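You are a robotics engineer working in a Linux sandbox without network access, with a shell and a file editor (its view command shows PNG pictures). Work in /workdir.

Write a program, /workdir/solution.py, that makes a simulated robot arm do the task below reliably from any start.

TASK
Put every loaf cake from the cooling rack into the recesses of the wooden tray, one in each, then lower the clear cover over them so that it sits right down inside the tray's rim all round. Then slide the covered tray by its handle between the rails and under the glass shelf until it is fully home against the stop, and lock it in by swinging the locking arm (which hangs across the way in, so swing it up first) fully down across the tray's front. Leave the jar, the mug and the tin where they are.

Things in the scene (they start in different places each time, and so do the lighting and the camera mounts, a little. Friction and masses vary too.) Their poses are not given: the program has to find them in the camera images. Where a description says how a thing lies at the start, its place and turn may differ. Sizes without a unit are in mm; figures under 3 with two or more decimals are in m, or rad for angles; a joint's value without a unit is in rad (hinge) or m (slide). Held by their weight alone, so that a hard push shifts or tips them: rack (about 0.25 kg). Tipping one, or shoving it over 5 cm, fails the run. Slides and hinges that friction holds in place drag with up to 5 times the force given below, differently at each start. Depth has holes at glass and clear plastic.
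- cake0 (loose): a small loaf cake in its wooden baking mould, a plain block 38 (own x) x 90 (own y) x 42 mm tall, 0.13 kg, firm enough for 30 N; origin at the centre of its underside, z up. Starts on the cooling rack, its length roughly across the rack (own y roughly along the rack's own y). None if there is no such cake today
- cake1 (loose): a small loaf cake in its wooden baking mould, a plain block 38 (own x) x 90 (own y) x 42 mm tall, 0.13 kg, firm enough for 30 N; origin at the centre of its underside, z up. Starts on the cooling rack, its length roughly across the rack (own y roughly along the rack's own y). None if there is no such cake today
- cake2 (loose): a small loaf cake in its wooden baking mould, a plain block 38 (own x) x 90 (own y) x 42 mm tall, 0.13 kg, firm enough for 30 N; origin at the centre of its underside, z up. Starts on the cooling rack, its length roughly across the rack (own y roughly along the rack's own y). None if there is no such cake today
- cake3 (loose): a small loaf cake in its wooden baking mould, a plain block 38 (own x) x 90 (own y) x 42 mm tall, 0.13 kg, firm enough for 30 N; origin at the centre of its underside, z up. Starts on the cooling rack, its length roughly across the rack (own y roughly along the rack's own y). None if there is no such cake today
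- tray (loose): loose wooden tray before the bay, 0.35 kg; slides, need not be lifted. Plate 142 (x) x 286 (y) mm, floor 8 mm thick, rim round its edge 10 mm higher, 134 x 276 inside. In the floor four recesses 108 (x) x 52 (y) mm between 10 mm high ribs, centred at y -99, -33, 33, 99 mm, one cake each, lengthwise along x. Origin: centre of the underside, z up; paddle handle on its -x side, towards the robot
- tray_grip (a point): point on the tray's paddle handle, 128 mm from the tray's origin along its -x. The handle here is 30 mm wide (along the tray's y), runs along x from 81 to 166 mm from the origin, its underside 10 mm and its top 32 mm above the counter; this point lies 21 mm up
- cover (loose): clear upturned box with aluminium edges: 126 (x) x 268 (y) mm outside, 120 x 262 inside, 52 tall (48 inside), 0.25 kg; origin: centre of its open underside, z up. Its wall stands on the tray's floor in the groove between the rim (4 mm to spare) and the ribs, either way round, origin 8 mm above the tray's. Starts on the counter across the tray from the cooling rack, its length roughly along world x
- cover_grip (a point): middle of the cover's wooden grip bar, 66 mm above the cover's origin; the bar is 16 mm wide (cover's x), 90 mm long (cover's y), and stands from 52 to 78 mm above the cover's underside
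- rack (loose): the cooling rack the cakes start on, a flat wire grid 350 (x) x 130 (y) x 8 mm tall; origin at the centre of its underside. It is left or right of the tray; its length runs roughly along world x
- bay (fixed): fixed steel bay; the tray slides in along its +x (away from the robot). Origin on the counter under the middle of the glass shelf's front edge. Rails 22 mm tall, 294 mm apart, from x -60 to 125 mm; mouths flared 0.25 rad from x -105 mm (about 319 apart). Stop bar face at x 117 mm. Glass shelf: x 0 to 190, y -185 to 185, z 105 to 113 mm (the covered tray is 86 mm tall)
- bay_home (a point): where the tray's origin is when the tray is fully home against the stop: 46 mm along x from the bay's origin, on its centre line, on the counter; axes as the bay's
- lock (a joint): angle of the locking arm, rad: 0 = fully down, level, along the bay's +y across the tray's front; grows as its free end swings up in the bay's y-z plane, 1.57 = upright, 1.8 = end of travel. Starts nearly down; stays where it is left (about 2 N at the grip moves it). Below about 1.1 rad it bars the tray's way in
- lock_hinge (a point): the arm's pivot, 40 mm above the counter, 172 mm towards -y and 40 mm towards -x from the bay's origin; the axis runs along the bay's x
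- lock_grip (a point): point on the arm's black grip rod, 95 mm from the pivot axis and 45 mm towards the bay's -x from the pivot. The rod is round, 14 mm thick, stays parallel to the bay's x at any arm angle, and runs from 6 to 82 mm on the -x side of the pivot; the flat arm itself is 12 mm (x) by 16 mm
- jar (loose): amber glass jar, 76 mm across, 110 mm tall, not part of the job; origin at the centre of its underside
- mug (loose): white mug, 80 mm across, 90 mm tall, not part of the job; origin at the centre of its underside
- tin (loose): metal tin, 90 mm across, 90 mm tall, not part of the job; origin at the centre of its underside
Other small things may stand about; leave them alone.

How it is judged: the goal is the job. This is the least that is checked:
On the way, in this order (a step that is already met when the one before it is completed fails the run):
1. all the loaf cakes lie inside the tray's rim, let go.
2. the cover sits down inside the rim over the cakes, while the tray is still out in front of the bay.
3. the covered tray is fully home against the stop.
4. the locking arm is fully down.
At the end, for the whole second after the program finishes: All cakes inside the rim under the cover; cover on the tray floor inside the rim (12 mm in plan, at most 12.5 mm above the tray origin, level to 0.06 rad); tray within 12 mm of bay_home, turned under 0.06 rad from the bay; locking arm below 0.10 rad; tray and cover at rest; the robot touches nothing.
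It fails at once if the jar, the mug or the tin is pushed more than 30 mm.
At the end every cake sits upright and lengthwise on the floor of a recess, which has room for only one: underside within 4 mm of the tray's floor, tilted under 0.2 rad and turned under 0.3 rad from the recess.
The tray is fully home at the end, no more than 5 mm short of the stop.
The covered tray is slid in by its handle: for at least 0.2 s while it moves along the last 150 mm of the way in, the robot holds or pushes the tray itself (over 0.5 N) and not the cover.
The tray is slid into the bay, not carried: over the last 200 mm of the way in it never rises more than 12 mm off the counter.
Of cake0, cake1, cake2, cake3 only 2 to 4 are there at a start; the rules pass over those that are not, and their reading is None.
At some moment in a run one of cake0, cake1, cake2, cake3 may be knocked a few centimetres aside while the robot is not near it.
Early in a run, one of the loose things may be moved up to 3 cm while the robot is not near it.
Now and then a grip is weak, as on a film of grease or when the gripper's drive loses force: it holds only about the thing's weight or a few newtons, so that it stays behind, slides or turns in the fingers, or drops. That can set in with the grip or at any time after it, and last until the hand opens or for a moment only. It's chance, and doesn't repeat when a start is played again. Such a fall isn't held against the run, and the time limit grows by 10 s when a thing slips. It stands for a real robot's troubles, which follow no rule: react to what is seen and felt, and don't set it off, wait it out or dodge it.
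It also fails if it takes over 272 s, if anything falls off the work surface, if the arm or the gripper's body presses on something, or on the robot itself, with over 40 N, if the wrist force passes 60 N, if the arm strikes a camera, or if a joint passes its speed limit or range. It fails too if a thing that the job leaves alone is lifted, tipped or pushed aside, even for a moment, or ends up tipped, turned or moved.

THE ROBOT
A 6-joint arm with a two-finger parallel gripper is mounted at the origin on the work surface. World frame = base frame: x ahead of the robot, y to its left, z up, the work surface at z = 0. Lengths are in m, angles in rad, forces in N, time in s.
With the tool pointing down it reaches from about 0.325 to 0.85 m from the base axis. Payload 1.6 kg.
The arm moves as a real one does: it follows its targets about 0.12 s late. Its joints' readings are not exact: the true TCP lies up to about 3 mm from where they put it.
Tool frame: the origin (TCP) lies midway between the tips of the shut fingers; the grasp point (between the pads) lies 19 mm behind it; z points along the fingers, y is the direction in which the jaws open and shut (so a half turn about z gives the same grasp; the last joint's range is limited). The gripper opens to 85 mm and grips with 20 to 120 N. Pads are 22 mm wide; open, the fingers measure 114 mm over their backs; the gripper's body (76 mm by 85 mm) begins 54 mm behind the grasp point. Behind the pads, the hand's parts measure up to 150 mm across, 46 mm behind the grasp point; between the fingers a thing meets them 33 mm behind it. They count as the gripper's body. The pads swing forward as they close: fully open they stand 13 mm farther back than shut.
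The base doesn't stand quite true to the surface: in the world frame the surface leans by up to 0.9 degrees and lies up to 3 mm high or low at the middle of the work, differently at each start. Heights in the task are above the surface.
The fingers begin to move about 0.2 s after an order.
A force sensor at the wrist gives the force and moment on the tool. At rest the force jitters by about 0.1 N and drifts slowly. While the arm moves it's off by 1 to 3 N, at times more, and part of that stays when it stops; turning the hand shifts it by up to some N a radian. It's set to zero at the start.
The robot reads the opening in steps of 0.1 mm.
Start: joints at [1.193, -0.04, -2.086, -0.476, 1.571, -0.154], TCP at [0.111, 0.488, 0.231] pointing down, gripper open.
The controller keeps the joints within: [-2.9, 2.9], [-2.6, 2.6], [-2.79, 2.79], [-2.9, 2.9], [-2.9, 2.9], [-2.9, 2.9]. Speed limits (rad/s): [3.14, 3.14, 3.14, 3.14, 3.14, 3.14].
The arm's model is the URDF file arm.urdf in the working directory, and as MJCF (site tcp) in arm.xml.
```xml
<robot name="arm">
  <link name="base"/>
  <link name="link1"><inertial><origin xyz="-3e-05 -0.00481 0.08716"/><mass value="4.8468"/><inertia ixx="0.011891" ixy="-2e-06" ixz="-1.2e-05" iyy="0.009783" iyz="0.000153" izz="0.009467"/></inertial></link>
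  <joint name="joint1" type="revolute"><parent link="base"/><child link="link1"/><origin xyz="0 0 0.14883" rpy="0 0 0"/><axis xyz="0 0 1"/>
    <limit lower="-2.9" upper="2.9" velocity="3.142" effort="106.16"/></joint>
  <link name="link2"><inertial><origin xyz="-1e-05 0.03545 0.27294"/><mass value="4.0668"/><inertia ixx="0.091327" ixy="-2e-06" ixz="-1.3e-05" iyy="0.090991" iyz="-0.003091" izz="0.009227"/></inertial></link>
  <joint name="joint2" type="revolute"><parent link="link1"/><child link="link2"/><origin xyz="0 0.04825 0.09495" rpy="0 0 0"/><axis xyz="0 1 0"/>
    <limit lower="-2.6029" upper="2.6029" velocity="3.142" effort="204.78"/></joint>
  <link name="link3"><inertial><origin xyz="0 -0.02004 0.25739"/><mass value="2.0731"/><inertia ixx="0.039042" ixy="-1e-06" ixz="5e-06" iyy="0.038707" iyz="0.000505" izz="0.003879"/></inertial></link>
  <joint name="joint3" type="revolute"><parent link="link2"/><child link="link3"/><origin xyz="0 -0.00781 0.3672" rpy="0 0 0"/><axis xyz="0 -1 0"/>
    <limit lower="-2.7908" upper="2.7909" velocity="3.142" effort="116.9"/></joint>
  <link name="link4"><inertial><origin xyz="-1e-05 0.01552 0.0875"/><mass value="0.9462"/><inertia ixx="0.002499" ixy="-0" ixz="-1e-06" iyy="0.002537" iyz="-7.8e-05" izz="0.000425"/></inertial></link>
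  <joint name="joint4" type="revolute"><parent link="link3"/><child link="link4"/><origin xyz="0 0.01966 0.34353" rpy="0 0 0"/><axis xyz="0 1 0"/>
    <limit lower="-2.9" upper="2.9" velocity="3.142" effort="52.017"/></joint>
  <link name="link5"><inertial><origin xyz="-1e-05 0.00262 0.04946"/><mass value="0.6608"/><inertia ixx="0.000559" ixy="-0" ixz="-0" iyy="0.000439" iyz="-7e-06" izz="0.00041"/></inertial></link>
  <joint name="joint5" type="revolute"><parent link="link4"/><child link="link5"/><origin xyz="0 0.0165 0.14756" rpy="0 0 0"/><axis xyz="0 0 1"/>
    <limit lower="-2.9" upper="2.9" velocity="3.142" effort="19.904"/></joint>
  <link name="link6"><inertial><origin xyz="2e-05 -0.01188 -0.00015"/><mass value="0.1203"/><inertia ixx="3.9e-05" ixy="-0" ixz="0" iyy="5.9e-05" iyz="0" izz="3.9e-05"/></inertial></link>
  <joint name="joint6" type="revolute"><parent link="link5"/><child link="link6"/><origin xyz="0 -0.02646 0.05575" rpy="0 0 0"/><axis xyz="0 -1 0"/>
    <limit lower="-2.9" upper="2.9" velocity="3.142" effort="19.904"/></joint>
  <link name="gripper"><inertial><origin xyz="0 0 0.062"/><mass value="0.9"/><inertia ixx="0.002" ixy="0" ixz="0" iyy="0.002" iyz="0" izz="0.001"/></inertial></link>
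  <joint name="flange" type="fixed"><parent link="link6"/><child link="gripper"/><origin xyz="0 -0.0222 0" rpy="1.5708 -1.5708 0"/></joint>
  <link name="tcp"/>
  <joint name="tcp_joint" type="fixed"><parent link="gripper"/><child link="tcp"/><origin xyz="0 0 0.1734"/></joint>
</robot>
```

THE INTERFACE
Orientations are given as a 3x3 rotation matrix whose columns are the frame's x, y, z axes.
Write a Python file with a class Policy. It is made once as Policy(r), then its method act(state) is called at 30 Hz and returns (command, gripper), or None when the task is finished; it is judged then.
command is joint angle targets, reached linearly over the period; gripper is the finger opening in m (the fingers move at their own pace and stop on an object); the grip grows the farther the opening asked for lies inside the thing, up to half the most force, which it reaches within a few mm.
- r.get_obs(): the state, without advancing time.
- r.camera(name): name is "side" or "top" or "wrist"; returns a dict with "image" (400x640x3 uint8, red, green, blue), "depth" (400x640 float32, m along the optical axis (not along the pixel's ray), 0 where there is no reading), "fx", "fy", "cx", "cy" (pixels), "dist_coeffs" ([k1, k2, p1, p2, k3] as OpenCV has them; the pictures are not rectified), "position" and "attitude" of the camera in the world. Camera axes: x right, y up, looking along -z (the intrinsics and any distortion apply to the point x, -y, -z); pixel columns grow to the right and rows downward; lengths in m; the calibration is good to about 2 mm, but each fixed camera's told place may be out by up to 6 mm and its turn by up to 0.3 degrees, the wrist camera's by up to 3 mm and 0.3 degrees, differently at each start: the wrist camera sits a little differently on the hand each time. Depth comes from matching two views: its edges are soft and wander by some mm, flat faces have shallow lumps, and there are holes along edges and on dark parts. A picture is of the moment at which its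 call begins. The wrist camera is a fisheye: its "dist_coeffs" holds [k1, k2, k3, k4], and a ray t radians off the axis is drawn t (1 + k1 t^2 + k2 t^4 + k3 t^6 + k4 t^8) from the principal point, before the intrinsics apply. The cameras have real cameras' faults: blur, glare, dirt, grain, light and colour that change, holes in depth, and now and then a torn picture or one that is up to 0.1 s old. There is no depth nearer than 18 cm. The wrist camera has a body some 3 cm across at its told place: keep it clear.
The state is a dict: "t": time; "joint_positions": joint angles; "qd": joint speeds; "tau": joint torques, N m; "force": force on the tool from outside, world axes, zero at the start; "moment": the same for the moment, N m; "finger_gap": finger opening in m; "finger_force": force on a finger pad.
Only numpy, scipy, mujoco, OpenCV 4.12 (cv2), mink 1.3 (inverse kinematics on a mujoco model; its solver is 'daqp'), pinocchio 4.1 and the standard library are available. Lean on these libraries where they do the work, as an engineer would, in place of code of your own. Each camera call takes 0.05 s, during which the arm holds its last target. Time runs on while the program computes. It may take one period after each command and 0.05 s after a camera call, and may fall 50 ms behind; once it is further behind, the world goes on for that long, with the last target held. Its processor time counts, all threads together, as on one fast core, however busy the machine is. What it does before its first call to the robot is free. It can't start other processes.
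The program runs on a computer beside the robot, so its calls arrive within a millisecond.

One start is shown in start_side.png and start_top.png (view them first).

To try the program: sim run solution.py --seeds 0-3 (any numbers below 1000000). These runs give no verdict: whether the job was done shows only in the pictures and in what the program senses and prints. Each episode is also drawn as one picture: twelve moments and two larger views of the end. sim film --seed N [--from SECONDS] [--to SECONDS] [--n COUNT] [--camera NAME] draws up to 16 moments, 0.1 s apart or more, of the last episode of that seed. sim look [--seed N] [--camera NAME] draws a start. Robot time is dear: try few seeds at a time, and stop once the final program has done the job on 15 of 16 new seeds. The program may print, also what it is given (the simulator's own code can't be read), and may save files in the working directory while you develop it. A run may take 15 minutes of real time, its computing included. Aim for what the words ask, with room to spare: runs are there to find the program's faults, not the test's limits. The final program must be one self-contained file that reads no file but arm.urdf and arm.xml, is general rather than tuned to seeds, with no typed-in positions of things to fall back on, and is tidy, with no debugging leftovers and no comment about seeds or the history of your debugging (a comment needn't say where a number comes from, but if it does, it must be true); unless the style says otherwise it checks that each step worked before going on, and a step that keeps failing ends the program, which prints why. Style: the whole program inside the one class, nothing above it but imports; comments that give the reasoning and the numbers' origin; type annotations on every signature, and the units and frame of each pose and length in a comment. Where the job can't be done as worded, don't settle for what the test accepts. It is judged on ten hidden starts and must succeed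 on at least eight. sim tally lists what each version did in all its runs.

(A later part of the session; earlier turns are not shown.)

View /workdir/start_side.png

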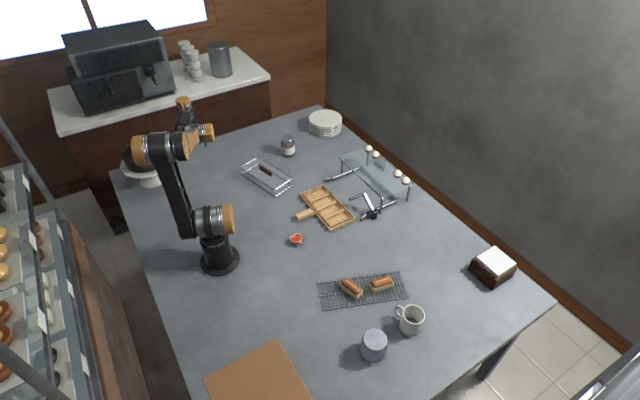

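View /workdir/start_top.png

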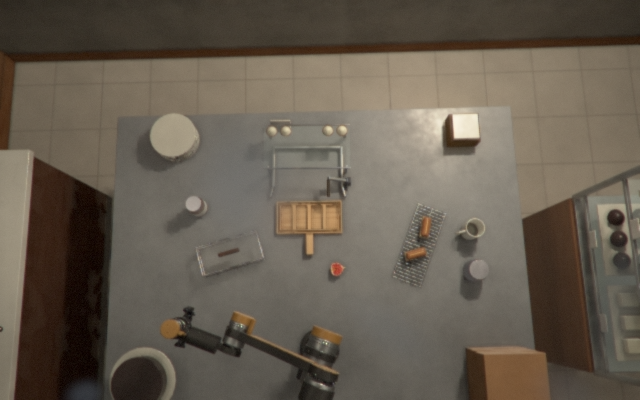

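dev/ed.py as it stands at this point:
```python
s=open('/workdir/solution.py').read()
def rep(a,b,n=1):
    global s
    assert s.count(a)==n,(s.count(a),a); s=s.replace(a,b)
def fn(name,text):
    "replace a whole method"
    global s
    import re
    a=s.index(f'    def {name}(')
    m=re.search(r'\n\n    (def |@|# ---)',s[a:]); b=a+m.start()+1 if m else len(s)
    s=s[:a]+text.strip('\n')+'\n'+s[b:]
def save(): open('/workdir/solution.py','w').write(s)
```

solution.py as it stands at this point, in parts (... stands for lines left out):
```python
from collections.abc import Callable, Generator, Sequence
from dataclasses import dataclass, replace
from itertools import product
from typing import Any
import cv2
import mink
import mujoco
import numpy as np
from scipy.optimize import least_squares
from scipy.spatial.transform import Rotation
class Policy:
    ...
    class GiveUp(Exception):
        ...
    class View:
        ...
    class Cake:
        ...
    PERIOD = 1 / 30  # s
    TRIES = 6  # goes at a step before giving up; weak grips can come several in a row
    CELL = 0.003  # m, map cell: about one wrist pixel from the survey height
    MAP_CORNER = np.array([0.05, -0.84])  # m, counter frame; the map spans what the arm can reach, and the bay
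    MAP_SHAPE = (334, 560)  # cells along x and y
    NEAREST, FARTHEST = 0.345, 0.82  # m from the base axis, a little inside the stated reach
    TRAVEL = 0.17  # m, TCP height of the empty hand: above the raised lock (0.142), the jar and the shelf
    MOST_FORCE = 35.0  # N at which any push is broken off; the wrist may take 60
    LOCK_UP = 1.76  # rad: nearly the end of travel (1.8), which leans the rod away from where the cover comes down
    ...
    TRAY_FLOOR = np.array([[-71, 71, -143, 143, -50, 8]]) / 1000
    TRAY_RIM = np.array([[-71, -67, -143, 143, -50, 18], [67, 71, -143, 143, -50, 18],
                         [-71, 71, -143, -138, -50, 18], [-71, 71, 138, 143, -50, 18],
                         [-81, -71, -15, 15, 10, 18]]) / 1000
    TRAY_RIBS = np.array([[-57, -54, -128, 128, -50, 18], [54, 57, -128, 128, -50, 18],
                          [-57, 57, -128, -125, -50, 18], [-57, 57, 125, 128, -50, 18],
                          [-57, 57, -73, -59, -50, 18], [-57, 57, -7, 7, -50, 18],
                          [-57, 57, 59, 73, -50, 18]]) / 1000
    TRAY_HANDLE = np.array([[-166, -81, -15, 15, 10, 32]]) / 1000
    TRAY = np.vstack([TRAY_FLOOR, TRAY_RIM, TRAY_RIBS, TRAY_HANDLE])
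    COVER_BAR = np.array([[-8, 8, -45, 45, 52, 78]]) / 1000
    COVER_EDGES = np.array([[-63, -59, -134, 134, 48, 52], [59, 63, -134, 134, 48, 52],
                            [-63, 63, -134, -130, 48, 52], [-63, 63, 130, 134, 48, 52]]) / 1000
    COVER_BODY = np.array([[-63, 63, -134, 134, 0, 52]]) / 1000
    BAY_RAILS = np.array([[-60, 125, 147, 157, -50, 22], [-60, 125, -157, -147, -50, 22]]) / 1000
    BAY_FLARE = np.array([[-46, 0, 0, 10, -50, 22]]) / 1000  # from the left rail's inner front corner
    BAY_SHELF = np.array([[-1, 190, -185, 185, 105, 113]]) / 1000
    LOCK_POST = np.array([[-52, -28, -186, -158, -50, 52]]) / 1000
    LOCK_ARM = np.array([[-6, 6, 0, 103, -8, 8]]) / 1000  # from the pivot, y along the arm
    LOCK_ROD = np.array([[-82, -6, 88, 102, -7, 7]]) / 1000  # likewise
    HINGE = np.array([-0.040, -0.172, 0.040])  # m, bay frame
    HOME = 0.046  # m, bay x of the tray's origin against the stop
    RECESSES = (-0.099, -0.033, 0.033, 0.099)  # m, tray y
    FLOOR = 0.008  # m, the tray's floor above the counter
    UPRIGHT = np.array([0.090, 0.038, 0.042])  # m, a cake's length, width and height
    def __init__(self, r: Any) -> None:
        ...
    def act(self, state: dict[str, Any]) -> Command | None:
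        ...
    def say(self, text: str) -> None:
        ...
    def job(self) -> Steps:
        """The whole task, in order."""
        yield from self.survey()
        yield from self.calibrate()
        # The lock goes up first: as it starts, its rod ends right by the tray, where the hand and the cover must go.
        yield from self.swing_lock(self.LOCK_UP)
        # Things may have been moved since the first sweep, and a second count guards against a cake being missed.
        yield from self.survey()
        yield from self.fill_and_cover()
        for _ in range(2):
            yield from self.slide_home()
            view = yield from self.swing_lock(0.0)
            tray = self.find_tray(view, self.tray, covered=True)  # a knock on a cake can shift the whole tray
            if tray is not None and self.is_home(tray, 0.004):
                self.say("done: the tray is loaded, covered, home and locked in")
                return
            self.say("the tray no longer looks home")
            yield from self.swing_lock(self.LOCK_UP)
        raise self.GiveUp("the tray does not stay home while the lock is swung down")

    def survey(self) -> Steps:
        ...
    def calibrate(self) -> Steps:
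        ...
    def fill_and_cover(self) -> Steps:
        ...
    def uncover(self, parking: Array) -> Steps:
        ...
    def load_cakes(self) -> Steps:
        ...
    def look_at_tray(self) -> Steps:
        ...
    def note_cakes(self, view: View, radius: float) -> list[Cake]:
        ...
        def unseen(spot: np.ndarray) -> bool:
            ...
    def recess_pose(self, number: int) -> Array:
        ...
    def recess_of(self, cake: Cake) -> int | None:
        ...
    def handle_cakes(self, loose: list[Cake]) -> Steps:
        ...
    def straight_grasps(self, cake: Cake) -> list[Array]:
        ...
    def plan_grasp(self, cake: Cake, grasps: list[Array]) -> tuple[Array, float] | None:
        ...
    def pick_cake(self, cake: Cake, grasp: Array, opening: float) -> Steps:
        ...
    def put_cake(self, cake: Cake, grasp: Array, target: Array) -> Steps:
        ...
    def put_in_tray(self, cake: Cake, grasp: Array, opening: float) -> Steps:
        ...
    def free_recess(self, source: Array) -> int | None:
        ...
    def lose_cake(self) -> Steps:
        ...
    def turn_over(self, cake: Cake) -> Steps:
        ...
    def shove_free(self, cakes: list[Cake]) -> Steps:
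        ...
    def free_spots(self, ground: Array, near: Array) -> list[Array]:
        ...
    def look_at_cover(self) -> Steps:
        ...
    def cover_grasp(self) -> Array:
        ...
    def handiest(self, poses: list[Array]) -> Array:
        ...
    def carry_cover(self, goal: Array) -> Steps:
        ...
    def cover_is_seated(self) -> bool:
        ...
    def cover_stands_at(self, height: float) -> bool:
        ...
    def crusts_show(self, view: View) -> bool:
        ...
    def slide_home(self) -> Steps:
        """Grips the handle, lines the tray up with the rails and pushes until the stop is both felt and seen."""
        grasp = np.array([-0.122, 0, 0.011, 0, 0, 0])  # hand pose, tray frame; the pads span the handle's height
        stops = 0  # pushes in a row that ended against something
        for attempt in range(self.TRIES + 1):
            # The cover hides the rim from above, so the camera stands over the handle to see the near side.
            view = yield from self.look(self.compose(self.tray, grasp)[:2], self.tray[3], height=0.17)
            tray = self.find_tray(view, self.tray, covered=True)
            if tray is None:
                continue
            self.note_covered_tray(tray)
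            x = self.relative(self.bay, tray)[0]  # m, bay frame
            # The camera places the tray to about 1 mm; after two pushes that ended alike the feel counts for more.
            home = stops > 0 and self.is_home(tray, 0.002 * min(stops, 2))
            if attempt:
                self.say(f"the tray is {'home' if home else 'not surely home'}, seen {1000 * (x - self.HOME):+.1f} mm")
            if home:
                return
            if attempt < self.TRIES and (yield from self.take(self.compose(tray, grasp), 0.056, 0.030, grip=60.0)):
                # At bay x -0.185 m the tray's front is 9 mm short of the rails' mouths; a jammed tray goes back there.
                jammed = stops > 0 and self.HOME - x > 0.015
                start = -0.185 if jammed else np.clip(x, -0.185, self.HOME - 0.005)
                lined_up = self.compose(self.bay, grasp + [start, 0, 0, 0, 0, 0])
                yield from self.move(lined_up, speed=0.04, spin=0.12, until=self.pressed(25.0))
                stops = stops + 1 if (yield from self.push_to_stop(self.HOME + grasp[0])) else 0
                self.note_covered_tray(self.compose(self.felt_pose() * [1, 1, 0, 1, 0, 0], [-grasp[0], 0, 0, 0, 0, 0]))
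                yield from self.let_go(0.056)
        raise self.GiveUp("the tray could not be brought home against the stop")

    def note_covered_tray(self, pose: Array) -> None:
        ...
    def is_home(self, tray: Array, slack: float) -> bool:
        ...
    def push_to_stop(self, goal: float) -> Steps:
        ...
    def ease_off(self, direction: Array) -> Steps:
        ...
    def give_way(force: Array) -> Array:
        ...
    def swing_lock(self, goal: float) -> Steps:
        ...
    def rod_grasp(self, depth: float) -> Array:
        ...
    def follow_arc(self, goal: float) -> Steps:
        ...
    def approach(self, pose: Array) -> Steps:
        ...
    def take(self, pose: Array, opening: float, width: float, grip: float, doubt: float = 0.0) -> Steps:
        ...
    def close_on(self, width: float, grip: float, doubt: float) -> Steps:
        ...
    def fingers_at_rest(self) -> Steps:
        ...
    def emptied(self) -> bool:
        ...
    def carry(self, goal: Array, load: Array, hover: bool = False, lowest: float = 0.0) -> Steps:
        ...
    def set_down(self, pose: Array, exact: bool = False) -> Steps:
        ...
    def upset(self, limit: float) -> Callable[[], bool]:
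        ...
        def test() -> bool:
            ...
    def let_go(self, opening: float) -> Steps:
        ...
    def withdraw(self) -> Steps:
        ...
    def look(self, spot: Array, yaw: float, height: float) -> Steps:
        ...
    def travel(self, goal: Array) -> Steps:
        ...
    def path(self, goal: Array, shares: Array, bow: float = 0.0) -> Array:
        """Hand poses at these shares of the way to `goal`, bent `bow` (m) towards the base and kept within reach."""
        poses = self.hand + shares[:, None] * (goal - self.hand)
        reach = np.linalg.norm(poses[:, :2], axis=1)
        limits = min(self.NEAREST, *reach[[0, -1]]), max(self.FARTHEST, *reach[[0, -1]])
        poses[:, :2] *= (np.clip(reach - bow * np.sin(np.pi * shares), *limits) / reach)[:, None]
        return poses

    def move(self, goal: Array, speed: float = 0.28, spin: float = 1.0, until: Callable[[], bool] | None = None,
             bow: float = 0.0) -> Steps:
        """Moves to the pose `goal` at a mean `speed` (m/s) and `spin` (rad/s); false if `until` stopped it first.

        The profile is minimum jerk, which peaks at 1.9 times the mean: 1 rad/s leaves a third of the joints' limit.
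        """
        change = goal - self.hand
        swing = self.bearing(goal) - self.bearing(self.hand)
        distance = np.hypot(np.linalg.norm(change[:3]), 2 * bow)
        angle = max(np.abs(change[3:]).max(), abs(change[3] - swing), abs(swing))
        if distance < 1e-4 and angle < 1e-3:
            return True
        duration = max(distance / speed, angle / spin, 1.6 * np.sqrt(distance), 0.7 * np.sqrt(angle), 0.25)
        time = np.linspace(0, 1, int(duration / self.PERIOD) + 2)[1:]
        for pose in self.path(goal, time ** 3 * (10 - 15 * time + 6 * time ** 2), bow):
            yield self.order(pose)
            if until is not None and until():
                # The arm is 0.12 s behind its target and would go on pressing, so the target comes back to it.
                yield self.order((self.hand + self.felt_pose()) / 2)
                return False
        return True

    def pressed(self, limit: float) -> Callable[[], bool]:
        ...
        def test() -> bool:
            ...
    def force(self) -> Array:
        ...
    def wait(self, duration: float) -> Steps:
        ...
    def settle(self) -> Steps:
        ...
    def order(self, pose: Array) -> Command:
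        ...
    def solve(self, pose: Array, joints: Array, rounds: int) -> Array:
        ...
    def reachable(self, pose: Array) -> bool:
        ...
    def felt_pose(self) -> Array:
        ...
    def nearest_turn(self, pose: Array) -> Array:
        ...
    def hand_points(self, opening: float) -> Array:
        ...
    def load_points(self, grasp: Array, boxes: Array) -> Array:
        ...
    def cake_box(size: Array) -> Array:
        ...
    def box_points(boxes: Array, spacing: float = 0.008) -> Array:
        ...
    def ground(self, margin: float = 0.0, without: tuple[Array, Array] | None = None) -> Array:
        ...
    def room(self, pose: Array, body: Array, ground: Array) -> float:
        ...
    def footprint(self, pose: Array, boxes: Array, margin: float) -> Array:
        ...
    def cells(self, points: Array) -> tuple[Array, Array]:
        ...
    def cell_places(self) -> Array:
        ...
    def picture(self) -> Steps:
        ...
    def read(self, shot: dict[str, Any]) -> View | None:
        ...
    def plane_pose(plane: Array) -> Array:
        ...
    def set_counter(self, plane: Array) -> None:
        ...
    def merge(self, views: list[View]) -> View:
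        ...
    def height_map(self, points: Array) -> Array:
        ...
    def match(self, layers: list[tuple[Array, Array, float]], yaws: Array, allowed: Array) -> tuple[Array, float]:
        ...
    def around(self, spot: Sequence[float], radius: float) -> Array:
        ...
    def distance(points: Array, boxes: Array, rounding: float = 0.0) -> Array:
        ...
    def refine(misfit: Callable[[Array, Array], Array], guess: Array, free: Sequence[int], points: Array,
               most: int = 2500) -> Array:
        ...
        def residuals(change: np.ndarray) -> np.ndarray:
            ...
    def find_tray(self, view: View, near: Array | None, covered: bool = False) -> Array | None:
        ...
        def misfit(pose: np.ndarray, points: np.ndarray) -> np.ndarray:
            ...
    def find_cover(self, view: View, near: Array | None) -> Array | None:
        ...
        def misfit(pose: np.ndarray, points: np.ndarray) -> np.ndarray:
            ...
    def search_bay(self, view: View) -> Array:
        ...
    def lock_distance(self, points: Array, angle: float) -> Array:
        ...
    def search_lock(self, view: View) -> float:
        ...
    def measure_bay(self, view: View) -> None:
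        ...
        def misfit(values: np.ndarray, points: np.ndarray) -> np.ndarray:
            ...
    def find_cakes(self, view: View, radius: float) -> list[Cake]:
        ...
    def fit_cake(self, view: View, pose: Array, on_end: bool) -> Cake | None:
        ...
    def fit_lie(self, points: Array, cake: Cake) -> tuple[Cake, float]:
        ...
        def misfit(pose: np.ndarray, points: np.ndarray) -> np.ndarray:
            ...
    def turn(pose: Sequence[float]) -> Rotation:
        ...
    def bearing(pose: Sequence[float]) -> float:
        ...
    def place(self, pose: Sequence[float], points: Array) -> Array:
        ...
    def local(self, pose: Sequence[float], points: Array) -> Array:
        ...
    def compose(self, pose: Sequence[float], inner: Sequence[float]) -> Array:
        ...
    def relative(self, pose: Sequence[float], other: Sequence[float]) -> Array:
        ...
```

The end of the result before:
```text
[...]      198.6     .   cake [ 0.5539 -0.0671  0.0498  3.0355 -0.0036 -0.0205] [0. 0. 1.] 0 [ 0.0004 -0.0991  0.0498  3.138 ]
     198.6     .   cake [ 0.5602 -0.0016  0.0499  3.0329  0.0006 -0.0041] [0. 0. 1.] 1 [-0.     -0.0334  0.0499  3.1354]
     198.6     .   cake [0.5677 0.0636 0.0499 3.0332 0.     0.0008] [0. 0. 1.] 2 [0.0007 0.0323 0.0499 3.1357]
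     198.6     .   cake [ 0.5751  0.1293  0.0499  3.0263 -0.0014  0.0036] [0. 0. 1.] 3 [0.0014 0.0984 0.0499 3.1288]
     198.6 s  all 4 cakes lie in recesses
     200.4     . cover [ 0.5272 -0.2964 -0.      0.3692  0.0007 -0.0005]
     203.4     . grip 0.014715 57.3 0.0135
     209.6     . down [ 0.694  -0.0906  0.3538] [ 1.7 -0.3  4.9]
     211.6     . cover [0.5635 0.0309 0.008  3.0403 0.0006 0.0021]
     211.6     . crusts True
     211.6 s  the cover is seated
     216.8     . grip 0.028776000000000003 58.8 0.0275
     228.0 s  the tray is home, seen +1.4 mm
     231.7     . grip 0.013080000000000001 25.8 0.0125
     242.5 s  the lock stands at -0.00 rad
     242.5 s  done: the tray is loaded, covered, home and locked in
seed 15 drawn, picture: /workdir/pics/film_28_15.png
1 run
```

```bash
cd /workdir; cat > dev/e10.py <<'E'
from ed import *
a=s.index('        change = goal - self.hand\n'); b=s.index('        if distance < 1e-4 and angle')
rep(s[a:b],'''        joints = [self.solve(self.hand, self.joints, 1)]
        for pose in self.path(goal, np.linspace(0, 1, 11), bow)[1:]:
            joints.append(self.solve(pose, joints[-1], 3))
        angle = 10 * np.abs(np.diff(joints, axis=0)).max()  # rad, as if the busiest joint kept its top pace throughout
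        distance = np.hypot(np.linalg.norm(goal[:3] - self.hand[:3]), 2 * bow)
''')
rep('''at a mean `speed` (m/s) and `spin` (rad/s); false if `until` stopped it first.

        The profile is minimum jerk, which peaks at 1.9 times the mean: 1 rad/s leaves a third of the joints' limit.
''','''along `path`; false if the test `until` stopped it first.

        The TCP's mean speed is at most `speed` (m/s), and a joint's `spin` (rad/s). The profile is minimum jerk,
        which peaks at 1.9 times the mean, so 1.1 rad/s leaves a third of the joints' limit unused.
''')
rep("spin: float = 1.0","spin: float = 1.1")
rep("0.002 * min(stops, 2)","0.0015 * min(stops, 2)")
rep("self.is_home(tray, 0.004)","self.is_home(tray, 0.003)")
rep("speed=0.04, spin=0.12,","speed=0.04, spin=0.2,")
rep("The camera places the tray to about 1 mm;","The camera places the tray to about 1.5 mm;")
save()
E
cd dev; python e10.py; cd ..; awk 'length>120{print FILENAME": "FNR": "length}' solution.py; md5sum solution.py
for s in 2001 2002 2003 2004; do sim run solution.py --seeds $s > data/f_$s.txt 2>&1 & done; wait; cat data/f_200[1-4].txt
```

```text
a5b22b213a663bb6cdde7b92bf69ff5a  solution.py
seed 2001: ran (120.17 s, 5.12 s of it while the program computed)
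  peaks (forces smoothed over 0.04 s; joint_speed as a share of its limit): {'wrist_N': 21.14, 'joint_speed': 0.65}
  printed:
       4.9 s  survey: 3 loose cakes, 0 in recesses
      22.6 s  the lock stands at 1.70 rad
      27.7 s  survey: 3 loose cakes, 0 in recesses
      75.3 s  all 3 cakes lie in recesses
      89.5 s  the cover is seated
     105.8 s  the tray is home, seen +1.2 mm
     118.7 s  the lock stands at -0.01 rad
     118.7 s  done: the tray is loaded, covered, home and locked in
seed 2001 drawn, picture: /workdir/pics/film_33_2001.png
1 run
seed 2002: ran (138.57 s, 5.81 s of it while the program computed)
  peaks (forces smoothed over 0.04 s; joint_speed as a share of its limit): {'wrist_N': 22.16, 'joint_speed': 0.65}
  printed:
       4.9 s  survey: 4 loose cakes, 0 in recesses
      24.1 s  the lock stands at 1.71 rad
      29.3 s  survey: 4 loose cakes, 0 in recesses
      93.2 s  all 4 cakes lie in recesses
     106.3 s  the cover is seated
     122.8 s  the tray is home, seen +0.8 mm
     137.1 s  the lock stands at -0.00 rad
     137.1 s  done: the tray is loaded, covered, home and locked in
seed 2002 drawn, picture: /workdir/pics/film_31_2002.png
1 run
seed 2003: ran (107.82 s, 4.55 s of it while the program computed)
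  peaks (forces smoothed over 0.04 s; joint_speed as a share of its limit): {'wrist_N': 26.35, 'joint_speed': 0.65}
  printed:
       4.9 s  survey: 2 loose cakes, 0 in recesses
      22.8 s  the lock stands at 1.69 rad
      27.8 s  survey: 2 loose cakes, 0 in recesses
      60.7 s  all 2 cakes lie in recesses
      75.5 s  the cover is seated
      91.8 s  the tray is home, seen +1.2 mm
     106.3 s  the lock stands at -0.00 rad
     106.3 s  done: the tray is loaded, covered, home and locked in
seed 2003 drawn, picture: /workdir/pics/film_30_2003.png
1 run
seed 2004: ran (142.53 s, 6.03 s of it while the program computed)
  peaks (forces smoothed over 0.04 s; joint_speed as a share of its limit): {'wrist_N': 23.21, 'joint_speed': 0.65}
  printed:
       4.9 s  survey: 4 loose cakes, 0 in recesses
      23.9 s  the lock stands at 1.68 rad
      29.0 s  survey: 4 loose cakes, 0 in recesses
      95.6 s  all 4 cakes lie in recesses
     109.8 s  the cover is seated
     126.4 s  the tray is home, seen +1.2 mm
     141.0 s  the lock stands at -0.00 rad
     141.0 s  done: the tray is loaded, covered, home and locked in
seed 2004 drawn, picture: /workdir/pics/film_32_2004.png
1 run
```

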